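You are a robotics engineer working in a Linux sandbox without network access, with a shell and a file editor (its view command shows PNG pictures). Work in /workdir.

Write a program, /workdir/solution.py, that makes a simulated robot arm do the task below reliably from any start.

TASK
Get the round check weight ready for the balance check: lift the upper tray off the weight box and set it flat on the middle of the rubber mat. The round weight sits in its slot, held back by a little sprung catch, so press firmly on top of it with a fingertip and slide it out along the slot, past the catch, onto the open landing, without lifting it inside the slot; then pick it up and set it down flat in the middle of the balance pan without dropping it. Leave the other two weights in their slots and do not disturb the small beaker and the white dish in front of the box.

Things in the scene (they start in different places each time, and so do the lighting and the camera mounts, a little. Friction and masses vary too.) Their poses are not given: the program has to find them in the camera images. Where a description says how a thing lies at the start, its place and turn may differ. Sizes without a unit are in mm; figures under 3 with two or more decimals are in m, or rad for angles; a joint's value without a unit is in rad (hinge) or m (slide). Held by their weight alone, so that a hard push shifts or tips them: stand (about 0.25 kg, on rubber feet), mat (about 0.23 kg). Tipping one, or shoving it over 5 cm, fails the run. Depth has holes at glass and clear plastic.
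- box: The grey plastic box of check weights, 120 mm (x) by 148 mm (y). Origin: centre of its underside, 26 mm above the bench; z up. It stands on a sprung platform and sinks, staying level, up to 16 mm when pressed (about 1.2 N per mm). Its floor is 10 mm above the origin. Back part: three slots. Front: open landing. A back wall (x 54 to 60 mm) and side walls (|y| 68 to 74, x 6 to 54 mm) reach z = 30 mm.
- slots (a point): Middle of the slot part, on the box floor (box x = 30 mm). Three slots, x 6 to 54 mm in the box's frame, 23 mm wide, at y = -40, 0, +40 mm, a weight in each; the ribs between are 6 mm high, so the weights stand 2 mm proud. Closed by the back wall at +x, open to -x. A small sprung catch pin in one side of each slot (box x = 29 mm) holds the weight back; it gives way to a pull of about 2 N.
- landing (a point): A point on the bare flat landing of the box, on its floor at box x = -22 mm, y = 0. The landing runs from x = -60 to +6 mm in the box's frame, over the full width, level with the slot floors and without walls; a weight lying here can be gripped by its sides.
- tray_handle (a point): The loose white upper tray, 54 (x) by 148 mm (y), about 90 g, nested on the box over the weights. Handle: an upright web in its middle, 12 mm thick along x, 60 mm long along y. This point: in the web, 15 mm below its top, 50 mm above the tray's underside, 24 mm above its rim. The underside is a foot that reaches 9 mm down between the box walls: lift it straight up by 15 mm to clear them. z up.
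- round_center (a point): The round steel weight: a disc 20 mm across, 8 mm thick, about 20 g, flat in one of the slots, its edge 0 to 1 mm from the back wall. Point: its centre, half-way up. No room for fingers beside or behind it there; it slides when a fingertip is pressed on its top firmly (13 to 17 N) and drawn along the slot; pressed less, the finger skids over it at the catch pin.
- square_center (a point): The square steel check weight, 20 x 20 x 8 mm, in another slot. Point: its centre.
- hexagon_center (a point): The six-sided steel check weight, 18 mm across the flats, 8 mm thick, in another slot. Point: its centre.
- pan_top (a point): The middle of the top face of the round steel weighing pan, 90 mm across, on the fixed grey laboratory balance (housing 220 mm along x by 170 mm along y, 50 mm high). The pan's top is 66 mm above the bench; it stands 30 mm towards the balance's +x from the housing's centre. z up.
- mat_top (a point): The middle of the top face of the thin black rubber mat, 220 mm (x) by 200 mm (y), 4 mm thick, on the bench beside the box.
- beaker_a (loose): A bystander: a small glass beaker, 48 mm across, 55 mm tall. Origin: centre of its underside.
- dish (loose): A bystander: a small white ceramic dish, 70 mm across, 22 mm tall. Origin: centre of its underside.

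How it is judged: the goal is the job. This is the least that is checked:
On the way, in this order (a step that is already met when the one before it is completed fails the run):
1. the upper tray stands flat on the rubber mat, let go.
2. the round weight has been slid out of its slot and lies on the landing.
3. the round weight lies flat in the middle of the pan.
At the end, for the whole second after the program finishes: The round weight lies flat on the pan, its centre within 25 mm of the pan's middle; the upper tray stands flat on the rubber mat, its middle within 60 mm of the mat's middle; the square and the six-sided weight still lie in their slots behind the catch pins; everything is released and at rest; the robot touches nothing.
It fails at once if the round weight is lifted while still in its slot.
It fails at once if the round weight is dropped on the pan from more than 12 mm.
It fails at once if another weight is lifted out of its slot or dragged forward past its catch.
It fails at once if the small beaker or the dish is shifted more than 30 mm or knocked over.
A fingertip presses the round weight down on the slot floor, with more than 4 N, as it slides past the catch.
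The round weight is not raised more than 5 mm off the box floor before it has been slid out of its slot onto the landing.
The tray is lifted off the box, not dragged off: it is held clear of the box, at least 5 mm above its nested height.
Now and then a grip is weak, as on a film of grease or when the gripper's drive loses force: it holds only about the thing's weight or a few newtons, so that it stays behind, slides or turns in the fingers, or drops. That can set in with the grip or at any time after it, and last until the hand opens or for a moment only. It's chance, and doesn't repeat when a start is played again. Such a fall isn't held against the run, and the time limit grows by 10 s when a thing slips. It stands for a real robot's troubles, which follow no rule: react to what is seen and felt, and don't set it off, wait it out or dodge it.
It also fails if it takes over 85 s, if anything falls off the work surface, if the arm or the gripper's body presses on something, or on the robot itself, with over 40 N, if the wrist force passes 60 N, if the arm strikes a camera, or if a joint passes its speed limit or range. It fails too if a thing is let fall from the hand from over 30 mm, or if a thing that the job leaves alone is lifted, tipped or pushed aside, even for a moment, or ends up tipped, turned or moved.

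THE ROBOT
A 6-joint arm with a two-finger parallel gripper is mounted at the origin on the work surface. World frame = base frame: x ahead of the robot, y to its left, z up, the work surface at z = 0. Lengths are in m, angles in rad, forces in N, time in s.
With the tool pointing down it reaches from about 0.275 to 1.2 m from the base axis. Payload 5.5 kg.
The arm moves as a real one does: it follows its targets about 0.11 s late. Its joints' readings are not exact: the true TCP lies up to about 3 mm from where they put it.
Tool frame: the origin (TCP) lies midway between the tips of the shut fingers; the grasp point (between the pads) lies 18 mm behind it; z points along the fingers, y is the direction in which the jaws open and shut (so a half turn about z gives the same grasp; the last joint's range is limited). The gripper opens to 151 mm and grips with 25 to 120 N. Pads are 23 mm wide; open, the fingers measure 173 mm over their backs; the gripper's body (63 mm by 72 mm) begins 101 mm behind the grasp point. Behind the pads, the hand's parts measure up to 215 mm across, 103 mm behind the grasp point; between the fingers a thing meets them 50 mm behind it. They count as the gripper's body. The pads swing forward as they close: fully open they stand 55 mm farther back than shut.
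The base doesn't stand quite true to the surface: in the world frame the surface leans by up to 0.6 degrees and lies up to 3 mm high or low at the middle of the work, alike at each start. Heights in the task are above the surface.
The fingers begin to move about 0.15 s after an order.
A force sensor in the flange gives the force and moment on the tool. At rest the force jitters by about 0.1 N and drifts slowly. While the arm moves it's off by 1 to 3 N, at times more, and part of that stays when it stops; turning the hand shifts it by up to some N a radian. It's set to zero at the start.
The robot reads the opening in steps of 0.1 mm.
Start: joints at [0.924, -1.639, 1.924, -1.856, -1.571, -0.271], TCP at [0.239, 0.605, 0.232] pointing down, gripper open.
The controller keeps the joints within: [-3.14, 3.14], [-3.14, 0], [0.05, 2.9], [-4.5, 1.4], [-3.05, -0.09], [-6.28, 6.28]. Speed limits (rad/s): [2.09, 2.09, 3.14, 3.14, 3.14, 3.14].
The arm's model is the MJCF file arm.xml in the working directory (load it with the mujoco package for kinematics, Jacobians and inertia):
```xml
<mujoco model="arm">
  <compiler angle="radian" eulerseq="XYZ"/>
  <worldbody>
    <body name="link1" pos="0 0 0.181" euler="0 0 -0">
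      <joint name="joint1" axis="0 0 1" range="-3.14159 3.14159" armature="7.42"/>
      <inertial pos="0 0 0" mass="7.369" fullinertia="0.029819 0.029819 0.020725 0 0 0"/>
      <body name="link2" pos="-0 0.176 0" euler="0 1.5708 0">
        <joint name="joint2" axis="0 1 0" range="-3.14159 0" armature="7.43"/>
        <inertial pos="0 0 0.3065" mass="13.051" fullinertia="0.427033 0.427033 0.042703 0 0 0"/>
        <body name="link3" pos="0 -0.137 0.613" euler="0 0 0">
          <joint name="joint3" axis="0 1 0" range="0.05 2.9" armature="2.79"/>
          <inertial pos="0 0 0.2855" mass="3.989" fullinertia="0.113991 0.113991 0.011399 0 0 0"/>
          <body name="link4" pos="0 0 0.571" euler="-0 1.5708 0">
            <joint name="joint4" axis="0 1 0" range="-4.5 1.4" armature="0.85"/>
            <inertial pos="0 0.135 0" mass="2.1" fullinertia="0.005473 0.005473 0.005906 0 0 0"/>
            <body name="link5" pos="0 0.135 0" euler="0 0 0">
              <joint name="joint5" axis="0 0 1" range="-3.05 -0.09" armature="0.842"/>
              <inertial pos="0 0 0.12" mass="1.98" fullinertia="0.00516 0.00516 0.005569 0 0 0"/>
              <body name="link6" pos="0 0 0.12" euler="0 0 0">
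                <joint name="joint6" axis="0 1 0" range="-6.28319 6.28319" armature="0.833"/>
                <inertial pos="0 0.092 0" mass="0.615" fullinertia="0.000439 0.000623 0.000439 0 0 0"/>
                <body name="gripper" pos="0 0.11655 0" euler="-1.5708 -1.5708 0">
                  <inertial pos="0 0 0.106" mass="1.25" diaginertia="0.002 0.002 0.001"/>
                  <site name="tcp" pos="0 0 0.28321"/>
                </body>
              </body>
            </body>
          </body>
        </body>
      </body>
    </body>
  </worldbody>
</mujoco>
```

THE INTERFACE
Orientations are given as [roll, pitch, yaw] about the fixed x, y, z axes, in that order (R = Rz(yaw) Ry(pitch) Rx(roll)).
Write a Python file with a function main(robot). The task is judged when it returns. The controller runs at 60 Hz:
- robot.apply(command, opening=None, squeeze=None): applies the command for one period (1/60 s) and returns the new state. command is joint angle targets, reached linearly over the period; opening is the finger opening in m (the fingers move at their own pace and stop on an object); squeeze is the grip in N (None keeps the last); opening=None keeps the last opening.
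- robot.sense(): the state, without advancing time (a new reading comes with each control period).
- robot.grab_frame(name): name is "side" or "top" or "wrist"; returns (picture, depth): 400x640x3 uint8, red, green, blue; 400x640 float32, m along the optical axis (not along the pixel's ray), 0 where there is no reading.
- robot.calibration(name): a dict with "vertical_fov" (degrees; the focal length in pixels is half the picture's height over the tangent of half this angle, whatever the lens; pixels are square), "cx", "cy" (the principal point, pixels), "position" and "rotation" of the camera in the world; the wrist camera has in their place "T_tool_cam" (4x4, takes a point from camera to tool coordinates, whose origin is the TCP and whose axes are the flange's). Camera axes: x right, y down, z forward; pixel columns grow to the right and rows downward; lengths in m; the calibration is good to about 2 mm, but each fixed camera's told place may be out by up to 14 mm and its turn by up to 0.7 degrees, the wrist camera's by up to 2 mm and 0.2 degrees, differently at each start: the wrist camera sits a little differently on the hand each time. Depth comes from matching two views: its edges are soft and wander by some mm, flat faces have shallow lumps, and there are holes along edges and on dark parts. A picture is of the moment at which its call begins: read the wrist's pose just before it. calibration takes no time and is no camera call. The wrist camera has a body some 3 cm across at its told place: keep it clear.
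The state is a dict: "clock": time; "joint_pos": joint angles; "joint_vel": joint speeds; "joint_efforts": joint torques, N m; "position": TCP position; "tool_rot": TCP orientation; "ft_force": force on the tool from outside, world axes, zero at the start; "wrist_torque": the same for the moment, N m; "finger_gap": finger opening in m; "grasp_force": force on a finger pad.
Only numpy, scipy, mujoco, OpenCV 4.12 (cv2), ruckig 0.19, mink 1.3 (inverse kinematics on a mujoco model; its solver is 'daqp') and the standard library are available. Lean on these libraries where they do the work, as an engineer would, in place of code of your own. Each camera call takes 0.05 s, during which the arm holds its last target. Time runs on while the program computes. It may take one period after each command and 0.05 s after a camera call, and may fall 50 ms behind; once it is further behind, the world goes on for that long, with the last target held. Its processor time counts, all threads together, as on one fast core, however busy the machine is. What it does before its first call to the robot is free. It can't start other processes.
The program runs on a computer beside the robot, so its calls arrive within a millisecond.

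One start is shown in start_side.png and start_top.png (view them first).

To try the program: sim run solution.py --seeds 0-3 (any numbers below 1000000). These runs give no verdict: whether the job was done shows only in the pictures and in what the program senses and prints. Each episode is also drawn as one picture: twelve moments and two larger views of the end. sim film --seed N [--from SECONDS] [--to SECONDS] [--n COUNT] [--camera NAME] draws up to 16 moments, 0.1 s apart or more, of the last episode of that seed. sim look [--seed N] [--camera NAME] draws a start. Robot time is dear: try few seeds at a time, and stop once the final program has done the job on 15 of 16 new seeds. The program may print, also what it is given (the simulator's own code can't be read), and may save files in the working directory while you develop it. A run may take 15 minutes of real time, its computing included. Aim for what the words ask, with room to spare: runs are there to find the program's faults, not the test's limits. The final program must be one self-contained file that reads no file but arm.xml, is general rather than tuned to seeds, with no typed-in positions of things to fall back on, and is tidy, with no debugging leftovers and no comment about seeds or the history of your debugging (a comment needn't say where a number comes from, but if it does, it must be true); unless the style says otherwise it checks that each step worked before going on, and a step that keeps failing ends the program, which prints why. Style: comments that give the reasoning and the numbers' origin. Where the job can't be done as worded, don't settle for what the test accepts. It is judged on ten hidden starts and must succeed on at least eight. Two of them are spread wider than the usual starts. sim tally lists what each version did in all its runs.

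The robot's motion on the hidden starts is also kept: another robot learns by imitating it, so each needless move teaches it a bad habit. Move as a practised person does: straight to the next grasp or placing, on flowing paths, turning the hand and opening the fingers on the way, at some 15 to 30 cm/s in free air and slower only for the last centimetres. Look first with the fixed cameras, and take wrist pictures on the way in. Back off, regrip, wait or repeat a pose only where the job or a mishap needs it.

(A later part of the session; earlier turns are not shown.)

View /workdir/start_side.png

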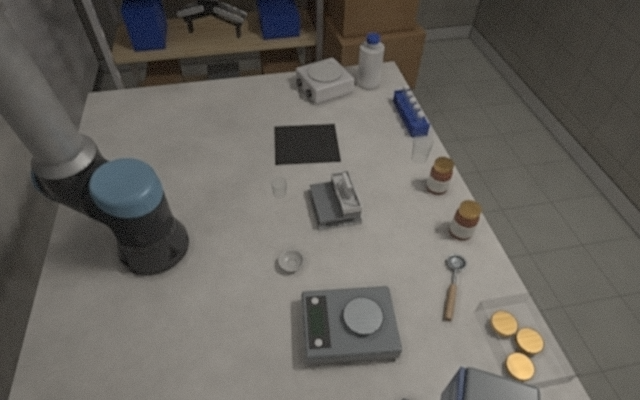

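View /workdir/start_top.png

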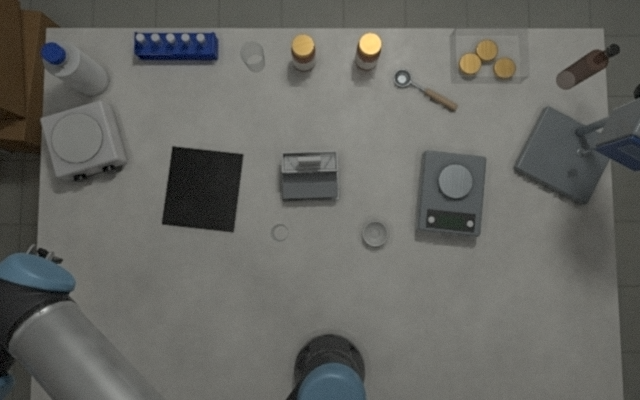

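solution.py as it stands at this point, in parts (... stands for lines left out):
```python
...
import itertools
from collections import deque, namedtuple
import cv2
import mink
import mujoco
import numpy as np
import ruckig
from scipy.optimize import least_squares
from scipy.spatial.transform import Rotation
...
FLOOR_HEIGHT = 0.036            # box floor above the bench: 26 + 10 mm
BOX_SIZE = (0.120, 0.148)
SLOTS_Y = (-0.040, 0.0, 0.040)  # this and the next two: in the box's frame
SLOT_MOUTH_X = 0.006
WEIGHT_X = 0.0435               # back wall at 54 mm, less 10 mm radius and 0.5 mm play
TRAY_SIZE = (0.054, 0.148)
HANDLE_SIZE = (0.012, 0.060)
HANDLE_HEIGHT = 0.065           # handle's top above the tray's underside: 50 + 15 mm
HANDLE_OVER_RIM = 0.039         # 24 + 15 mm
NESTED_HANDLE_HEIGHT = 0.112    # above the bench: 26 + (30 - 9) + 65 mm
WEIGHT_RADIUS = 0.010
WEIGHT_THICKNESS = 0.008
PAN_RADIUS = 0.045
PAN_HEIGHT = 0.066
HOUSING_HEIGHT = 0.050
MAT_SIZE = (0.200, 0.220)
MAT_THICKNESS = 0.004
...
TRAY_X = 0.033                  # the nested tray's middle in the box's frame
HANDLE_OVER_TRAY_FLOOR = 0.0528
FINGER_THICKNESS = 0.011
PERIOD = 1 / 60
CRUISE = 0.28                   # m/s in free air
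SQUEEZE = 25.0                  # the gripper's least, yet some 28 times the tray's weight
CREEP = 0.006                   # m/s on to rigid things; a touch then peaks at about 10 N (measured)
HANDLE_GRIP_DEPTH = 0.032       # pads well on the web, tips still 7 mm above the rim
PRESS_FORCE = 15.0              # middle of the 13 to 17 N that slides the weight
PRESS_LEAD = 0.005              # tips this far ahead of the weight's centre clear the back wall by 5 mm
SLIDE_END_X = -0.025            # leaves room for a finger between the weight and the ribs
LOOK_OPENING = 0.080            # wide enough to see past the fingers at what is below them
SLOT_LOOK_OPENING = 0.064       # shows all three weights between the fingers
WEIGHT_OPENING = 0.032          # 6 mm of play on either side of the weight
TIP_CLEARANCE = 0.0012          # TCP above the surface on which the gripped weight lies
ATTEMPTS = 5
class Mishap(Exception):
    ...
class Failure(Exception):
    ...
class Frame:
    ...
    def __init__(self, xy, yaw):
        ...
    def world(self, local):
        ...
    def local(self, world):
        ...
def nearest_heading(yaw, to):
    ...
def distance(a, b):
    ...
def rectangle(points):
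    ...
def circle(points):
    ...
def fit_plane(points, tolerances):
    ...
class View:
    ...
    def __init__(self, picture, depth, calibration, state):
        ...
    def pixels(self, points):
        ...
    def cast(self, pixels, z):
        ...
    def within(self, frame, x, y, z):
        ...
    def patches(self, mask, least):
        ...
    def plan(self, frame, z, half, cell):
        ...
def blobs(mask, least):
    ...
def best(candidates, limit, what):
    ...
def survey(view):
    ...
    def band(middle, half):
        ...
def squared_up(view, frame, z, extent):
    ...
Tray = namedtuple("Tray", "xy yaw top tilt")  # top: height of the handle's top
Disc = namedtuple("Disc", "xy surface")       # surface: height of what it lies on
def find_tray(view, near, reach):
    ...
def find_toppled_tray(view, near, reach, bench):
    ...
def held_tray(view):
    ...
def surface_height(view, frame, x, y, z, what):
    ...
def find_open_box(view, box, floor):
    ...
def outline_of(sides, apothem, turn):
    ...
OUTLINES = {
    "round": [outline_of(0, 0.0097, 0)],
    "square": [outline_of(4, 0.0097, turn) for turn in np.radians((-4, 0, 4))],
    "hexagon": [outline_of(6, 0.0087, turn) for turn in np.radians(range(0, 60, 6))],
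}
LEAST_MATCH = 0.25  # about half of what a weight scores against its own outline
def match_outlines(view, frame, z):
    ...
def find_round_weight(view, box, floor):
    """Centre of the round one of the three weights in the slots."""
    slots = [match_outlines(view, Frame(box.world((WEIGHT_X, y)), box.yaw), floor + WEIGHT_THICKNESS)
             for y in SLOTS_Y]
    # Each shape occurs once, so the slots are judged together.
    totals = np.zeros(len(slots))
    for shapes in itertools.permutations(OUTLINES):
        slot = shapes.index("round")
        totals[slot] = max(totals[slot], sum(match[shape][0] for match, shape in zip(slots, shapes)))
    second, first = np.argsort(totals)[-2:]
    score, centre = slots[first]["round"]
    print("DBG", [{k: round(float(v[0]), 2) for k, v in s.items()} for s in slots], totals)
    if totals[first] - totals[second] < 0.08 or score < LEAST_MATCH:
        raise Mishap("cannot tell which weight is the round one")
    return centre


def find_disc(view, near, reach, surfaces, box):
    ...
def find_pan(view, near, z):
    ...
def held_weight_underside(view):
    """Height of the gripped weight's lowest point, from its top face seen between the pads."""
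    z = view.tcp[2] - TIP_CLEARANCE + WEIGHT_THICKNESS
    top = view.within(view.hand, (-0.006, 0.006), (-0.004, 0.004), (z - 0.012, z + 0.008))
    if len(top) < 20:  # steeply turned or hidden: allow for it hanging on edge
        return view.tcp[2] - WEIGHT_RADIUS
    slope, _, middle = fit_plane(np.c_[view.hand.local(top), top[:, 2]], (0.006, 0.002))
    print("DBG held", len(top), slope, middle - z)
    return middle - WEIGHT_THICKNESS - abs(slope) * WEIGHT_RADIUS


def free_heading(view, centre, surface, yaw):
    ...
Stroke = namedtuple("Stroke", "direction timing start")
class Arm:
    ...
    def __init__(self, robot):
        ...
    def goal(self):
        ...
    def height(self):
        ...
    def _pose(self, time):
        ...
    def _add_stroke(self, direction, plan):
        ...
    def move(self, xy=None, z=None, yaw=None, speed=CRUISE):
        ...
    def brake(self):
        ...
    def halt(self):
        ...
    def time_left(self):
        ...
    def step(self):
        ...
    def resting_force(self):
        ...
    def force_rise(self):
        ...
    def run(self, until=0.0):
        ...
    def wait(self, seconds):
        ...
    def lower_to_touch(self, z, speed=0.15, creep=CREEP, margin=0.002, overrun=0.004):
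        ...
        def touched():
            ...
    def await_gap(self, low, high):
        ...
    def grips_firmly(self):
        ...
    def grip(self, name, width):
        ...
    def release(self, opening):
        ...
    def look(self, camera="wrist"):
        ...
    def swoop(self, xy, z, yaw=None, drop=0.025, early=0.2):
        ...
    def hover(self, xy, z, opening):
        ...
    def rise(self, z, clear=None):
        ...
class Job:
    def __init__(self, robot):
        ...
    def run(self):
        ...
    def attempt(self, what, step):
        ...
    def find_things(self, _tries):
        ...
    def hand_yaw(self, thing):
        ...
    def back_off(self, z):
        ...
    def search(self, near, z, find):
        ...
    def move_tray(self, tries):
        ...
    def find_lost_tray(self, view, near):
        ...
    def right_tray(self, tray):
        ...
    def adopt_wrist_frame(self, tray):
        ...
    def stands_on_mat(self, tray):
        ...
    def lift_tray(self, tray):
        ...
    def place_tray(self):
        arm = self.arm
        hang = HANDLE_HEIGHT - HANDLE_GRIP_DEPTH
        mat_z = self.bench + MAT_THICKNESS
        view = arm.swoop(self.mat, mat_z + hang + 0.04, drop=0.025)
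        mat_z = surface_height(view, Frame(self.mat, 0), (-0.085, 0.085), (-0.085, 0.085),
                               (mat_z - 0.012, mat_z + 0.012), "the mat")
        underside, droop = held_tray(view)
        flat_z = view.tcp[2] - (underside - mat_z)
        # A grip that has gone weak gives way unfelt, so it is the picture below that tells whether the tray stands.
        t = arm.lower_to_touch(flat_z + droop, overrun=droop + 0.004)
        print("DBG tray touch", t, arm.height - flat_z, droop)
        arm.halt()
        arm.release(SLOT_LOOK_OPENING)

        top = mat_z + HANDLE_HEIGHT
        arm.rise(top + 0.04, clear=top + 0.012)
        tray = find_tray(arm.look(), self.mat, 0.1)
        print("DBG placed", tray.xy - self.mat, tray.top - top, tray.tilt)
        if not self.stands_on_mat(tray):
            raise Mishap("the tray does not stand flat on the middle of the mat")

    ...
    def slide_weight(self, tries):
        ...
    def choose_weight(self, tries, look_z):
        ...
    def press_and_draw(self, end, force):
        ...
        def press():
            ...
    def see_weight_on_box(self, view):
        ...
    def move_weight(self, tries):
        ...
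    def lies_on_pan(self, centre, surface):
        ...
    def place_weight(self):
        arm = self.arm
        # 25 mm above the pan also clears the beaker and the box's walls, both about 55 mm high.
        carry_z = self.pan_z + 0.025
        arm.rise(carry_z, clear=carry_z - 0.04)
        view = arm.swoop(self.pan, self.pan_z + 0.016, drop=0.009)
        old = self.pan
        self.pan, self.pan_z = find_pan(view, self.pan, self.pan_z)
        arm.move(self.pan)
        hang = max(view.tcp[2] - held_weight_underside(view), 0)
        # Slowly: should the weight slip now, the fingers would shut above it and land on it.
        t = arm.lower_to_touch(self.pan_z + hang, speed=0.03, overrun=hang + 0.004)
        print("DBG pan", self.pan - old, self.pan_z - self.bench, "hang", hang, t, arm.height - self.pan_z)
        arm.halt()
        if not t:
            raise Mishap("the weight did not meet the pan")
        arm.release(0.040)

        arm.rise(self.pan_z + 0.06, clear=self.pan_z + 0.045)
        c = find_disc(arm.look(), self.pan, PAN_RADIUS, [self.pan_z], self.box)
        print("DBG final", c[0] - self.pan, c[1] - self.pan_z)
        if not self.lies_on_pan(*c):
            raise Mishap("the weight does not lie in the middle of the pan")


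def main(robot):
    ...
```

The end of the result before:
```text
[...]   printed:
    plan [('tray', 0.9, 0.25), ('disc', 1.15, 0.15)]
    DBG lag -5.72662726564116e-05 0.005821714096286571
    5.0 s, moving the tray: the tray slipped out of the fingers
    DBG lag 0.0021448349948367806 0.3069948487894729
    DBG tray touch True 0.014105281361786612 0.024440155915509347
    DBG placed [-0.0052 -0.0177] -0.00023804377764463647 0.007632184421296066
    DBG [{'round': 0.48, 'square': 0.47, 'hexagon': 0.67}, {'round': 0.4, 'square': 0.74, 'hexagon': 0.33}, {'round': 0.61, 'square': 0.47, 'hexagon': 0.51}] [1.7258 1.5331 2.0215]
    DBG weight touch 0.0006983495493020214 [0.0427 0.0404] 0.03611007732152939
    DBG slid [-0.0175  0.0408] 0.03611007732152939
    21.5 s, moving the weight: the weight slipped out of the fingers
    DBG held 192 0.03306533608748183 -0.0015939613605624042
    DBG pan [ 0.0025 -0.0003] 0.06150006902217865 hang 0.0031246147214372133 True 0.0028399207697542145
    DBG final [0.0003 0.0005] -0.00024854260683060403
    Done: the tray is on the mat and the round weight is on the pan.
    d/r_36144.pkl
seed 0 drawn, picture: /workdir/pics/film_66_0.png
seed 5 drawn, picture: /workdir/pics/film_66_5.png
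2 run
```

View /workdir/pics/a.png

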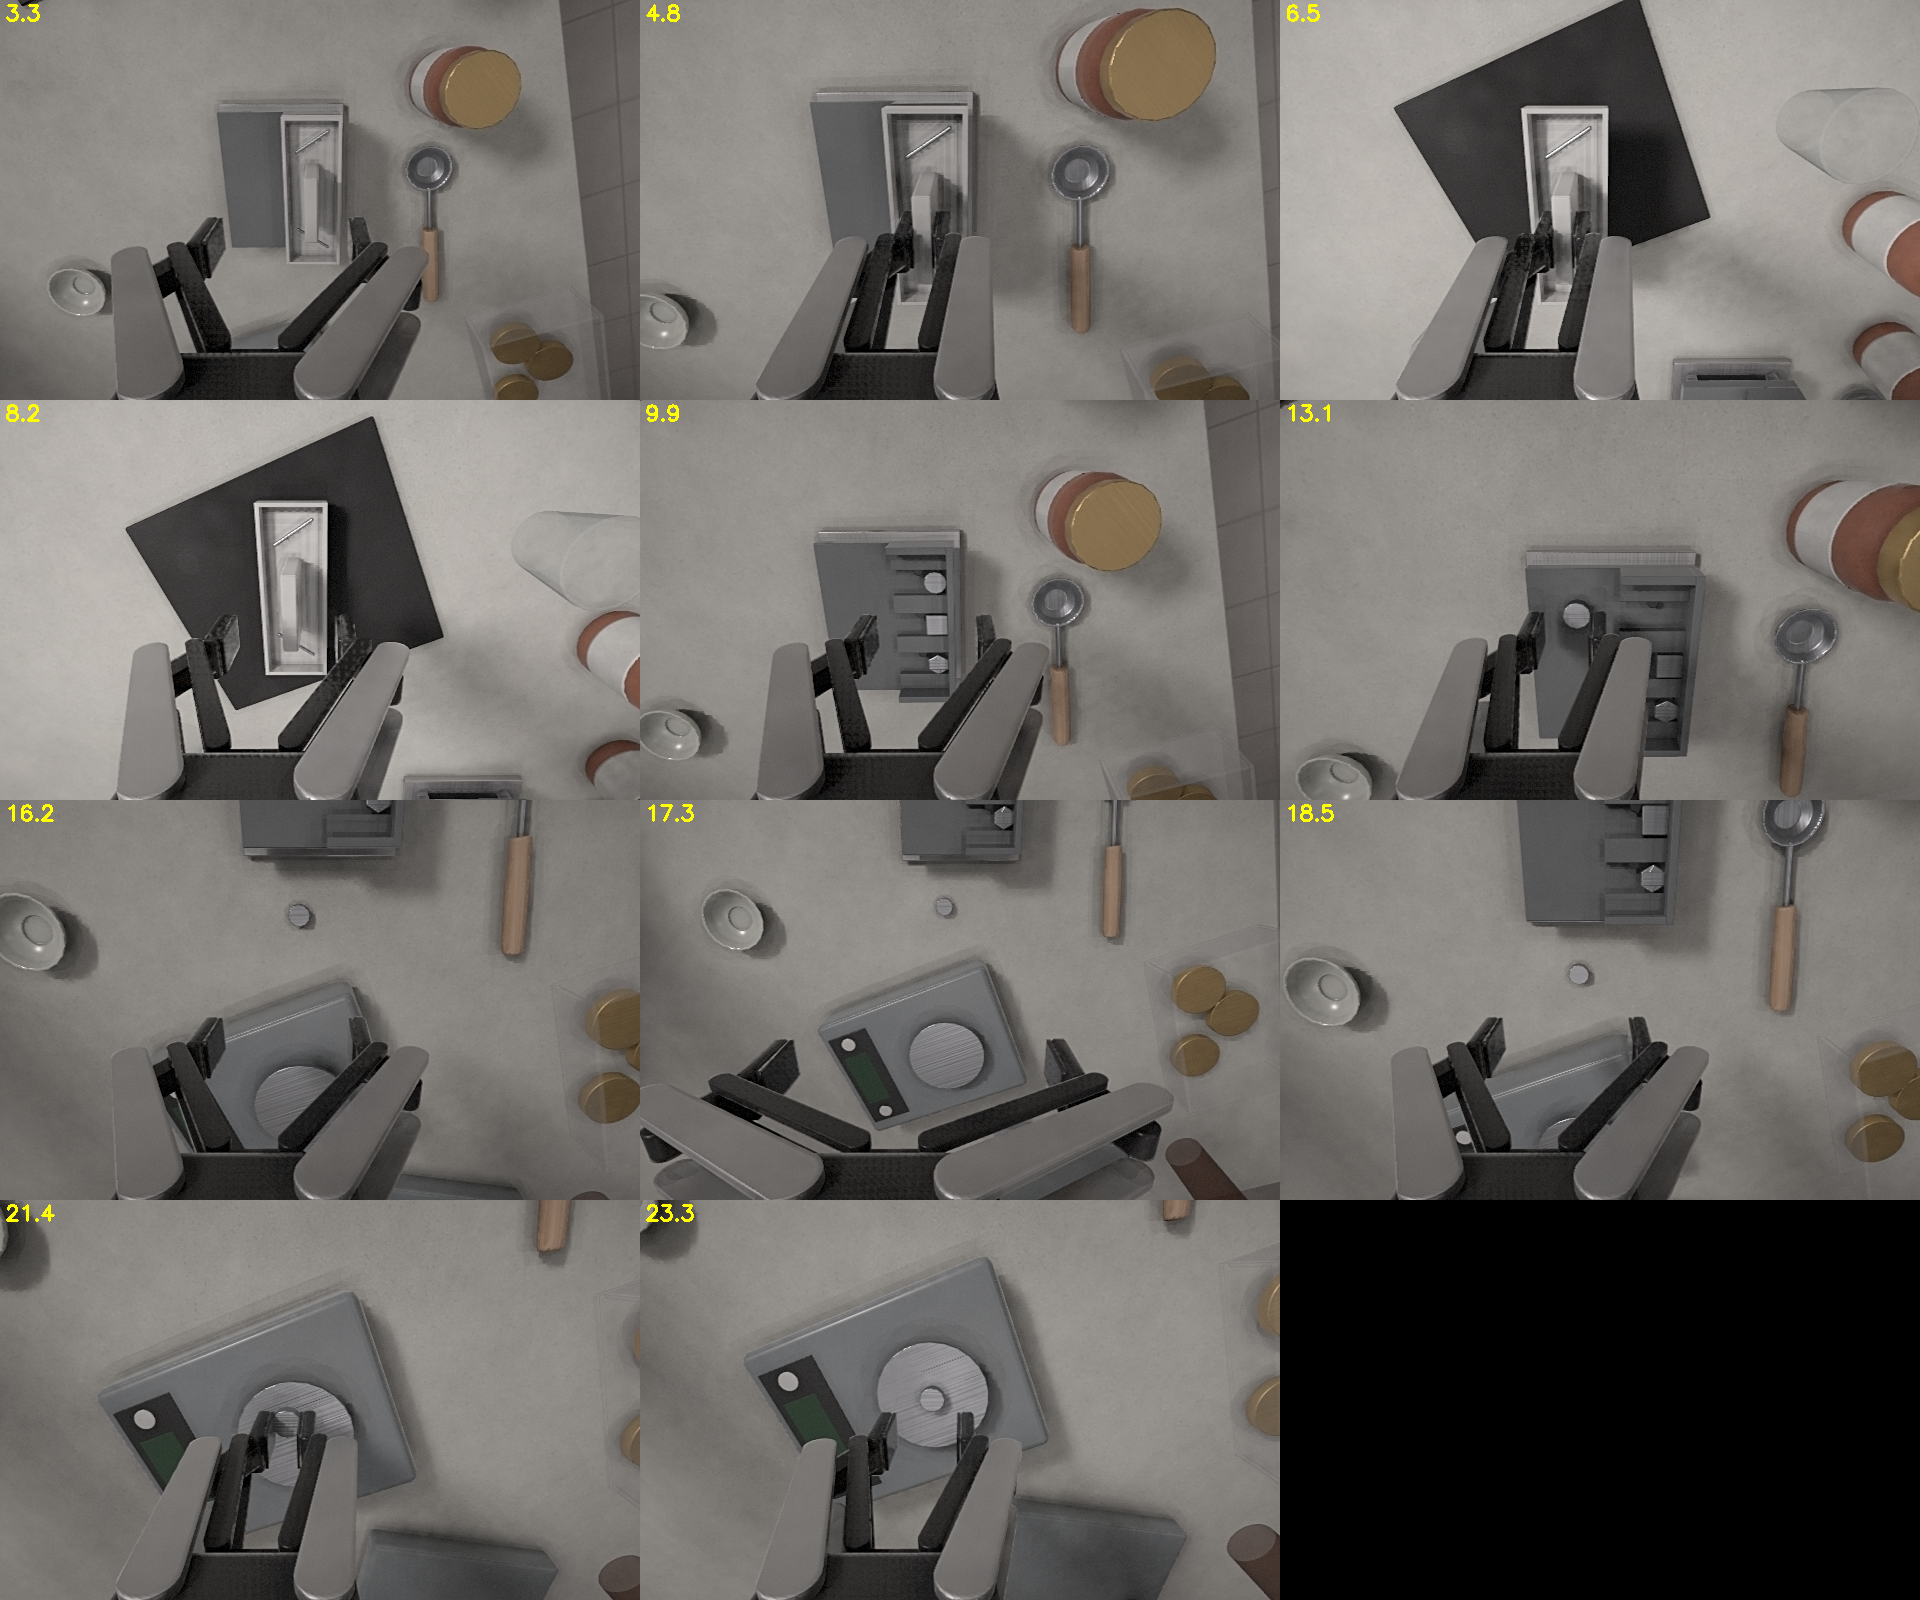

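```bash
cd /workdir; python - <<'E'
s=open("solution.py").read()
s="".join(l for l in s.splitlines(True) if 'print("DBG' not in l)
def R(a,b):
    global s
    assert s.count(a)==1,(s.count(a),a)
    s=s.replace(a,b)
R("t = arm.lower_to_touch(flat_z","arm.lower_to_touch(flat_z")
R("t = arm.lower_to_touch(self.pan_z","touched = arm.lower_to_touch(self.pan_z")
R("if not t:","if not touched:")
R("        old = self.pan\n","")
R("c = find_disc(arm.look()","disc = find_disc(arm.look()")
R("lies_on_pan(*c)","lies_on_pan(*disc)")
open("solution.py","w").write(s)
E
sed -n 1,70p solution.py; sed -n '/^# -* moving/,$p' solution.py; awk 'length>115' solution.py
```

```text
"""Tray to the mat, round check weight out of its slot, and on to the balance pan.

The top camera finds box, mat and pan roughly; a wrist picture taken on the way
in fixes each grasp and placing; the last millimetres are felt with the force
sensor. The hand points down throughout, its jaws along the slots: that one
heading suits the tray's handle, the slide and the grip on the weight.

Lengths are in m, forces in N. A hand pose is (x, y, z, yaw) of the TCP.
"""
import itertools
from collections import deque, namedtuple

import cv2
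import mink
import mujoco
import numpy as np
import ruckig
from scipy.optimize import least_squares
from scipy.spatial.transform import Rotation

cv2.setNumThreads(1)

# Sizes from the task description.
FLOOR_HEIGHT = 0.036            # box floor above the bench: 26 + 10 mm
BOX_SIZE = (0.120, 0.148)
SLOTS_Y = (-0.040, 0.0, 0.040)  # this and the next two: in the box's frame
SLOT_MOUTH_X = 0.006
WEIGHT_X = 0.0435               # back wall at 54 mm, less 10 mm radius and 0.5 mm play
TRAY_SIZE = (0.054, 0.148)
HANDLE_SIZE = (0.012, 0.060)
HANDLE_HEIGHT = 0.065           # handle's top above the tray's underside: 50 + 15 mm
HANDLE_OVER_RIM = 0.039         # 24 + 15 mm
NESTED_HANDLE_HEIGHT = 0.112    # above the bench: 26 + (30 - 9) + 65 mm
WEIGHT_RADIUS = 0.010
WEIGHT_THICKNESS = 0.008
PAN_RADIUS = 0.045
PAN_HEIGHT = 0.066
HOUSING_HEIGHT = 0.050
MAT_SIZE = (0.200, 0.220)
MAT_THICKNESS = 0.004

# Measured in wrist pictures.
TRAY_X = 0.033                  # the nested tray's middle in the box's frame
HANDLE_OVER_TRAY_FLOOR = 0.0528
FINGER_THICKNESS = 0.011

PERIOD = 1 / 60
CRUISE = 0.28                   # m/s in free air
SQUEEZE = 25.0                  # the gripper's least, yet some 28 times the tray's weight
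CREEP = 0.006                   # m/s on to rigid things; a touch then peaks at about 10 N (measured)
HANDLE_GRIP_DEPTH = 0.032       # pads well on the web, tips still 7 mm above the rim
PRESS_FORCE = 15.0              # middle of the 13 to 17 N that slides the weight
PRESS_LEAD = 0.005              # tips this far ahead of the weight's centre clear the back wall by 5 mm
SLIDE_END_X = -0.025            # leaves room for a finger between the weight and the ribs
LOOK_OPENING = 0.080            # wide enough to see past the fingers at what is below them
SLOT_LOOK_OPENING = 0.064       # shows all three weights between the fingers
WEIGHT_OPENING = 0.032          # 6 mm of play on either side of the weight
TIP_CLEARANCE = 0.0012          # TCP above the surface on which the gripped weight lies
ATTEMPTS = 5


class Mishap(Exception):
    """A step did not work, but looking again and repeating it may."""


class Failure(Exception):
    """The job cannot go on."""


# ---------------------------------------------------------------- geometry
# ---------------------------------------------------------------- moving

Stroke = namedtuple("Stroke", "direction timing start")


class Arm:
    """Moves the hand by straight, jerk-limited strokes that add up.

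    A stroke begun before the last has ended rounds the corner between them,
    and a correction from a picture is one more stroke, so the hand need not
    stop for either.
    """

    def __init__(self, robot):
        self.robot = robot
        self.ik = mink.Configuration(mujoco.MjModel.from_xml_path("arm.xml"))
        self.task = mink.FrameTask("tcp", "site", position_cost=1.0, orientation_cost=1.0)
        self.planner = ruckig.Ruckig(1)
        self.state = robot.sense()
        self.ik.update(self.state["joint_pos"])
        self.base = np.r_[self.state["position"], self.state["tool_rot"][2]]
        self.target = self.base.copy()
        self.velocity = np.zeros(4)
        self.strokes = []
        self.time = 0.0
        self.opening = None
        self.held = None  # name and width of the thing in the fingers
        self.forces = deque([self.state["ft_force"]] * 70, maxlen=70)

    @property
    def goal(self):
        """The pose in which the strokes under way will end."""
        return self._pose(np.inf)

    @property
    def height(self):
        return self.state["position"][2]

    def _pose(self, time):
        return self.base + sum(
            stroke.direction * stroke.timing.at_time(min(time - stroke.start, stroke.timing.duration))[0][0]
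            for stroke in self.strokes)

    def _add_stroke(self, direction, plan):
        plan.max_acceleration, plan.max_jerk = [0.9], [6.0]
        timing = ruckig.Trajectory(1)
        self.planner.calculate(plan, timing)
        self.strokes.append(Stroke(direction, timing, self.time))

    def move(self, xy=None, z=None, yaw=None, speed=CRUISE):
        """Begin a stroke that changes the given parts of the goal."""
        old = self.goal
        change = np.r_[old[:2] if xy is None else xy,
                       old[2] if z is None else z,
                       old[3] if yaw is None else yaw] - old
        length = max(np.linalg.norm(change[:3]), 0.2 * abs(change[3]))  # a radian counts as 0.2 m
        if length > 1e-5:
            plan = ruckig.InputParameter(1)
            plan.target_position, plan.max_velocity = [length], [speed]
            self._add_stroke(change / length, plan)

    def brake(self):
        """Drop the strokes under way and slow to a stop. A descent ends at once,
        because something may lie just below."""
        self.base, self.strokes = self.target.copy(), []
        if self.velocity[2] < 0:
            self.base[2], self.velocity[2] = self.height, 0
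        speed = np.linalg.norm(self.velocity[:3])
        if speed > 1e-3:
            plan = ruckig.InputParameter(1)
            plan.control_interface = ruckig.ControlInterface.Velocity
            plan.current_velocity = [speed]
            self._add_stroke(self.velocity / speed, plan)

    def halt(self):
        """Stop where the hand is. The target runs 0.11 s ahead, and the arm's
        30 N/mm (measured) would turn that lead into a hard push."""
        self.base, self.strokes = np.r_[self.state["position"], self.target[3]], []

    def time_left(self):
        return max((s.start + s.timing.duration - self.time for s in self.strokes), default=0.0)

    def step(self):
        """One control period."""
        self.time += PERIOD
        target = self._pose(self.time)
        self.velocity, self.target = (target - self.target) / PERIOD, target
        if self.time_left() <= 0:
            self.base, self.strokes = target.copy(), []
        pointing_down = mink.SO3.from_rpy_radians(np.pi, 0, target[3])
        self.task.set_target(mink.SE3.from_rotation_and_translation(pointing_down, target[:3]))
        for _ in range(2):
            self.ik.integrate_inplace(mink.solve_ik(self.ik, [self.task], 1.0, "daqp", 1e-9), 1.0)
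        self.state = self.robot.apply(self.ik.q, self.opening, SQUEEZE)
        self.forces.append(self.state["ft_force"])
        if self.held and self.state["finger_gap"] < self.held[1] / 2:
            name, self.held = self.held[0], None
            self.brake()
            raise Mishap(f"the {name} slipped out of the fingers")

    def resting_force(self):
        """The sensor's wandering zero: its median over the second that ended 1/6 s ago,
        long enough to outvote the newton or two that braking adds."""
        return np.median(list(self.forces)[:60], axis=0)

    def force_rise(self):
        return self.forces[-1] - self.resting_force()

    def run(self, until=0.0):
        """Follow the strokes through free air until `until` seconds of them are left."""
        while self.time_left() > until:
            self.step()
            if self.force_rise()[2] > 8 or np.linalg.norm(self.forces[-1] - self.forces[-4]) > 12:
                self.halt()
                raise Mishap("the hand met something on its way")

    def wait(self, seconds):
        for _ in range(round(seconds / PERIOD)):
            self.step()

    def lower_to_touch(self, z, speed=0.15, creep=CREEP, margin=0.002, overrun=0.004):
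        """Go down to meet something with the TCP at about z, creeping over the last `margin`.

        Returns at the touch, with the strokes still under way, or `overrun` below z.
        """
        def touched():
            self.step()
            # The reading is off by up to 3 N while the arm moves, and by more while it brakes.
            return self.force_rise()[2] > (3.0 if self.height < z + 0.75 * margin else 5.0)

        self.move(z=min(z + margin, self.goal[2]), speed=speed)
        while self.time_left() > 0.1:
            if touched():
                return True
        self.move(z=z - overrun, speed=creep)
        while self.time_left() > 0:
            if touched():
                return True
        return False

    def await_gap(self, low, high):
        """Carry on until the fingers' opening is between low and high."""
        for _ in range(round(1.5 / PERIOD)):
            if low <= self.state["finger_gap"] <= high:
                return
            self.step()
        raise Mishap("the fingers do not follow")

    def grips_firmly(self):
        return self.state["grasp_force"] > 0.7 * SQUEEZE

    def grip(self, name, width):
        self.opening = 0.0
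        for _ in range(round(0.5 / PERIOD)):  # 0.15 s of delay, under 0.2 s of travel, and some to spare
            self.step()
            if self.grips_firmly():
                break
        # The soft pads give by up to 3 mm in all (measured).
        if not width - 0.005 < self.state["finger_gap"] < width + 0.002:
            raise Mishap(f"the fingers missed the {name}")
        if not self.grips_firmly():
            raise Mishap(f"the grip on the {name} is weak")
        self.held = (name, width)

    def release(self, opening):
        """Open the fingers, and return as soon as they are clear of what they held."""
        width = max(self.state["finger_gap"], self.held[1] if self.held else 0)
        self.held, self.opening = None, opening
        self.await_gap(min(width + 0.002, opening - 0.001), np.inf)

    def look(self, camera="wrist"):
        state = self.robot.sense()
        return View(*self.robot.grab_frame(camera), self.robot.calibration(camera), state)

    def swoop(self, xy, z, yaw=None, drop=0.025, early=0.2):
        """Cross to above xy, curving down over the last `drop` to z, and take a
        wrist picture `early` seconds before the end: the hand is slowing then, so
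        the camera's pause hardly shows."""
        self.move(xy, z + drop, yaw)
        self.run(until=0.5)
        self.move(z=z)
        self.run(until=early)
        return self.look()

    def hover(self, xy, z, opening):
        """Go to a place and take a wrist picture there, once the fingers are open."""
        self.opening = opening
        self.move(xy, z)
        self.run()
        self.await_gap(opening - 0.01, np.inf)
        return self.look()

    def rise(self, z, clear=None):
        """Begin to go straight up to z, and return once the hand is above `clear`."""
        self.move(z=z, speed=0.2)
        while self.time_left() > 0 and self.height < (z if clear is None else clear):
            self.step()


# ---------------------------------------------------------------- the job

class Job:
    def __init__(self, robot):
        self.arm = Arm(robot)
        self.box = self.mat = self.pan = None
        self.bench = 0.0    # the bench's height by the box, as the wrist camera has it
        self.floor = None   # the same for the box's floor
        self.pan_z = None
        self.tray = None    # where the tray was last seen or lost; None until the first close look
        self.weight = None  # the same for the round weight
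        self.view = None    # the picture in which the weight was last seen
        self.felt_offset = 0.0  # how much higher the fingertips feel a surface than the camera sees it

    def run(self):
        self.attempt("finding the things", self.find_things)
        self.attempt("moving the tray", self.move_tray)
        self.attempt("sliding the weight out", self.slide_weight)
        self.attempt("moving the weight", self.move_weight)
        self.arm.wait(self.arm.time_left() + 0.15)

    def attempt(self, what, step):
        for tries in range(ATTEMPTS):
            try:
                return step(tries)
            except Mishap as mishap:
                print(f"{self.arm.state['clock']:.1f} s, {what}: {mishap}")
        raise Failure(f"{what} failed {ATTEMPTS} times")

    def find_things(self, _tries):
        self.box, self.mat, self.pan = survey(self.arm.look("top"))

    def hand_yaw(self, thing):
        """The heading at which the jaws open along the thing's x."""
        return nearest_heading(thing.yaw + np.pi / 2, self.arm.goal[3])

    def back_off(self, z):
        """After a mishap: put down what is still held, and go up clear of everything."""
        arm = self.arm
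        if arm.held:
            arm.lower_to_touch(self.bench, creep=2 * CREEP, margin=np.inf)
            arm.halt()
        arm.release(max(WEIGHT_OPENING, arm.state["finger_gap"]))  # no wider while down among things
        arm.rise(max(z, arm.goal[2]), clear=z - 0.03)

    def search(self, near, z, find):
        """Look for a lost thing from the height z. Returns what `find` makes of
        the last picture, and that picture."""
        arm = self.arm
        view = arm.hover(near, z, LOOK_OPENING)
        try:
            thing = find(view)
            if distance(thing.xy, near) < 0.04:
                return thing, view
        except Mishap:
            # Higher up and wide open, the hand hides next to nothing.
            arm.rise(z + 0.10, clear=z + 0.05)
            thing = find(arm.hover(near, z + 0.10, 0.15))
        # Seen from afar, and perhaps still moving: look again from above it.
        arm.opening = LOOK_OPENING
        arm.move(thing.xy)
        arm.run(until=0.4)
        view = arm.hover(thing.xy, z, LOOK_OPENING)
        return find(view), view

    # The tray.

    def move_tray(self, tries):
        arm = self.arm
        look_z = self.bench + NESTED_HANDLE_HEIGHT + 0.045
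        near = self.box.world((TRAY_X, 0)) if self.tray is None else self.tray
        if tries:
            self.back_off(look_z)
            tray, _ = self.search(near, look_z, lambda view: self.find_lost_tray(view, near))
            if tray.tilt > np.radians(60):
                self.right_tray(tray)
                raise Mishap("the tray lay on its side and had to be rolled back")
        else:
            arm.opening = LOOK_OPENING
            tray = find_tray(arm.swoop(near, look_z, self.hand_yaw(self.box)), near, 0.06)
        if self.tray is None:
            self.adopt_wrist_frame(tray)
        self.tray = tray.xy
        if self.stands_on_mat(tray):
            return

        arm.opening = 0.036
        arm.move(tray.xy, yaw=self.hand_yaw(tray))
        arm.run(until=0.5)  # only a long correction needs a head start on the descent
        arm.move(z=tray.top - HANDLE_GRIP_DEPTH, speed=0.2)
        arm.run()
        arm.grip("tray", HANDLE_SIZE[0])
        try:
            self.lift_tray(tray)
            self.place_tray()
        finally:
            self.tray = arm.target[:2]

    def find_lost_tray(self, view, near):
        try:
            return find_tray(view, near, 0.25)
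        except Mishap:
            return find_toppled_tray(view, near, 0.25, self.bench)

    def right_tray(self, tray):
        """Roll the toppled tray on to its foot by pushing its upper edge away from the handle's side."""
        arm = self.arm
        frame = Frame(tray.xy, tray.yaw)
        # 50 mm from the middle the handle swings up past the fingers; take the end farther from the box.
        along = -0.05 * np.sign(frame.local(self.box.xy)[1])
        arm.opening = 0.0
        arm.move(frame.world((0.04, along)), yaw=self.hand_yaw(tray))
        arm.run(until=0.3)
        arm.move(z=tray.top - 0.012, speed=0.15)
        arm.run(until=0.1)
        arm.move(frame.world((-0.045, along)), speed=0.06)
        arm.run()
        arm.rise(tray.top + 0.04, clear=tray.top + 0.025)
        self.tray = frame.world((-0.06, 0))

    def adopt_wrist_frame(self, tray):
        """The nested tray shows where the box really is. The top camera's error
        is nearly the same all over the bench, so mat and pan shift with it."""
        yaw = nearest_heading(tray.yaw, self.box.yaw)
        box = Frame(Frame(tray.xy, yaw).world((-TRAY_X, 0)), yaw)
        shift = box.xy - self.box.xy
        self.box, self.mat, self.pan = box, self.mat + shift, self.pan + shift
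        self.bench = tray.top - NESTED_HANDLE_HEIGHT
        self.floor = self.bench + FLOOR_HEIGHT
        self.pan_z = self.bench + PAN_HEIGHT

    def stands_on_mat(self, tray):
        expected = self.bench + MAT_THICKNESS + HANDLE_HEIGHT
        return (distance(tray.xy, self.mat) < 0.025 and abs(tray.top - expected) < 0.012
                and tray.tilt < np.radians(4))

    def lift_tray(self, tray):
        """Lift straight up, and see that the tray came along before any move sideways could drag it."""
        arm = self.arm
        grip_z = arm.goal[2]
        # 33 mm above the nested height: twice what the box's walls need, and above the beaker.
        carry_z = self.bench + NESTED_HANDLE_HEIGHT - HANDLE_GRIP_DEPTH + 0.033
        arm.rise(max(carry_z, grip_z + 0.03), clear=max(carry_z - 0.02, grip_z + 0.012))
        view = arm.look()
        lifted = held_tray(view)[0] - (tray.top - HANDLE_HEIGHT)
        lag = view.tcp[2] - grip_z - lifted
        if lag > 0.002 + 0.04 * tray.tilt or not arm.grips_firmly():  # a leaning tray is measured less well
            arm.brake()
            if lifted > 0.002:
                arm.lower_to_touch(view.tcp[2] - lifted, overrun=0.002)
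                arm.halt()
            arm.release(0.036)
            raise Mishap("the tray is slipping in the fingers")

    def place_tray(self):
        arm = self.arm
        hang = HANDLE_HEIGHT - HANDLE_GRIP_DEPTH
        mat_z = self.bench + MAT_THICKNESS
        view = arm.swoop(self.mat, mat_z + hang + 0.04, drop=0.025)
        mat_z = surface_height(view, Frame(self.mat, 0), (-0.085, 0.085), (-0.085, 0.085),
                               (mat_z - 0.012, mat_z + 0.012), "the mat")
        underside, droop = held_tray(view)
        flat_z = view.tcp[2] - (underside - mat_z)
        # A grip that has gone weak gives way unfelt, so it is the picture below that tells whether the tray stands.
        arm.lower_to_touch(flat_z + droop, overrun=droop + 0.004)
        arm.halt()
        arm.release(SLOT_LOOK_OPENING)

        top = mat_z + HANDLE_HEIGHT
        arm.rise(top + 0.04, clear=top + 0.012)
        tray = find_tray(arm.look(), self.mat, 0.1)
        if not self.stands_on_mat(tray):
            raise Mishap("the tray does not stand flat on the middle of the mat")

    # The weight.

    def slide_weight(self, tries):
        arm = self.arm
        # High enough for the open fingers to pass over the jars behind the box, some 115 mm tall (measured).
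        look_z = self.floor + 0.08
        if tries:
            self.back_off(look_z)
        if self.weight is None:
            self.choose_weight(tries, look_z)
        elif self.see_weight_on_box(arm.hover(self.weight, look_z, SLOT_LOOK_OPENING)):
            return

        x, y = self.box.local(self.weight)
        top = self.floor + WEIGHT_THICKNESS
        arm.opening = 0.0
        arm.move(self.box.world((x - PRESS_LEAD, y)), yaw=self.hand_yaw(self.box))
        # The fingers shut on the way down, and must be in place before they are below the back wall's top.
        arm.move(z=top + 0.018, speed=0.15)
        arm.run(until=0.25)
        arm.await_gap(0, 0.02)
        if not arm.lower_to_touch(top, creep=0.03, margin=0.003, overrun=0.01):  # the sprung box is soft
            raise Mishap("the fingertips did not meet the weight")
        # The box has sunk about 1 mm by the time the touch is felt.
        self.felt_offset = np.clip(arm.height + 0.001 - top, -0.002, 0.002)
        # A skid means too little friction, so a repeat presses harder.
        self.press_and_draw(self.box.world((SLIDE_END_X - PRESS_LEAD, y)), PRESS_FORCE + min(tries, 1) * 1.5)

        # The box follows the fingers up; they open only once they are off the weight.
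        arm.rise(top + 0.008, clear=top - 0.003)
        arm.opening = WEIGHT_OPENING
        arm.await_gap(WEIGHT_OPENING - 0.003, np.inf)
        if not self.see_weight_on_box(arm.look()):
            raise Mishap("the fingertips skidded and left the weight in its slot")

    def choose_weight(self, tries, look_z):
        arm = self.arm
        if tries:
            # Each new look is from a little farther along, where the steel glints differently.
            spot = Frame(self.box.world((WEIGHT_X + 0.005, 0)), arm.goal[3]).world((-0.02 * tries, 0))
            view = arm.hover(spot, look_z, SLOT_LOOK_OPENING)
        else:
            # Aim for the near side's slot, so that the hand never has to turn back.
            side = np.sign(self.box.local(arm.goal)[1])
            view = arm.swoop(self.box.world((WEIGHT_X + 0.005, side * 0.03)), look_z,
                             self.hand_yaw(self.box), drop=0.005, early=0.1)
        self.box, self.floor = find_open_box(view, self.box, self.floor)
        self.weight = find_round_weight(view, self.box, self.floor)

    def press_and_draw(self, end, force):
        """Press on what the fingertips have just touched, and draw them to `end` at that force."""
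        arm = self.arm
        zero = arm.resting_force()[2]
        lowest = arm.height - 0.016  # the platform's travel; beyond it the box is rigid
        arm.base, arm.strokes = np.r_[arm.goal[:2], arm.target[2], arm.goal[3]], []

        def press():
            # On the 1.2 N/mm spring this gain gives a 0.2 s time constant, well damped at 0.11 s lag.
            error = force - (arm.state["ft_force"][2] - zero)
            arm.base[2] = max(arm.base[2] - np.clip(0.004 * error, -0.03, 0.03) * PERIOD, lowest)
            arm.step()
            if np.linalg.norm(arm.state["ft_force"]) > 35:
                arm.halt()
                raise Mishap("the slide is jammed")
            return error

        for _ in range(round(2.0 / PERIOD)):
            if press() < 0.7:
                break
        else:
            raise Mishap("the pressing force is not reached")
        arm.move(end, speed=0.06)
        while arm.time_left() > 0:
            press()

    def see_weight_on_box(self, view):
        """Find the weight along its line of travel; true if it lies clear of the slots."""
        x, y = self.box.local(self.weight)
        try:
            self.weight, self.floor = find_disc(view, self.box.world((SLIDE_END_X, y)), 0.025,
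                                                [self.floor], self.box)
        except Mishap:
            # Between ribs only 2 mm lower, depth does not part it from them; its outline does.
            top = self.floor + WEIGHT_THICKNESS
            matches = [match_outlines(view, Frame(self.box.world((along, y)), self.box.yaw), top)["round"]
                       for along in np.arange(x, SLIDE_END_X, -0.009)]
            self.weight = best([(-score, centre) for score, centre in matches], -LEAST_MATCH, "the round weight")
        self.view = view
        return self.box.local(self.weight)[0] < SLOT_MOUTH_X - WEIGHT_RADIUS - 0.005

    def move_weight(self, tries):
        arm = self.arm
        surface = self.floor
        if tries:
            look_z = self.pan_z + 0.05
            self.back_off(look_z)
            # The bench leans, so it is looked for at three heights.
            surfaces = (self.bench - 0.003, self.bench, self.bench + 0.003, self.floor,
                        self.pan_z - PAN_HEIGHT + HOUSING_HEIGHT, self.pan_z)
            (self.weight, surface), self.view = self.search(
                self.weight, look_z, lambda view: find_disc(view, self.weight, 0.4, surfaces, self.box))
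            if self.lies_on_pan(self.weight, surface):
                return

        arm.opening = WEIGHT_OPENING
        arm.move(self.weight, yaw=free_heading(self.view, self.weight, surface, arm.goal[3]))
        arm.run(until=0.35)  # only a long correction needs a head start on the descent
        arm.move(z=surface + self.felt_offset + TIP_CLEARANCE, speed=0.15)
        arm.run()
        arm.grip("weight", 2 * WEIGHT_RADIUS)
        try:
            self.place_weight()
        finally:
            self.weight = arm.target[:2]

    def lies_on_pan(self, centre, surface):
        return distance(centre, self.pan) < 0.012 and abs(surface - self.pan_z) < 0.003

    def place_weight(self):
        arm = self.arm
        # 25 mm above the pan also clears the beaker and the box's walls, both about 55 mm high.
        carry_z = self.pan_z + 0.025
        arm.rise(carry_z, clear=carry_z - 0.04)
        view = arm.swoop(self.pan, self.pan_z + 0.016, drop=0.009)
        self.pan, self.pan_z = find_pan(view, self.pan, self.pan_z)
        arm.move(self.pan)
        hang = max(view.tcp[2] - held_weight_underside(view), 0)
        # Slowly: should the weight slip now, the fingers would shut above it and land on it.
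        touched = arm.lower_to_touch(self.pan_z + hang, speed=0.03, overrun=hang + 0.004)
        arm.halt()
        if not touched:
            raise Mishap("the weight did not meet the pan")
        arm.release(0.040)

        arm.rise(self.pan_z + 0.06, clear=self.pan_z + 0.045)
        disc = find_disc(arm.look(), self.pan, PAN_RADIUS, [self.pan_z], self.box)
        if not self.lies_on_pan(*disc):
            raise Mishap("the weight does not lie in the middle of the pan")


def main(robot):
    job = Job(robot)
    try:
        job.run()
    except Failure as failure:
        print(f"Stopped: {failure}.")
        job.arm.held = None
        job.arm.brake()
        job.arm.wait(0.5)
    else:
        print("Done: the tray is on the mat and the round weight is on the pan.")
        # A grip that has gone weak gives way unfelt, so it is the picture below that tells whether the tray stands.
```

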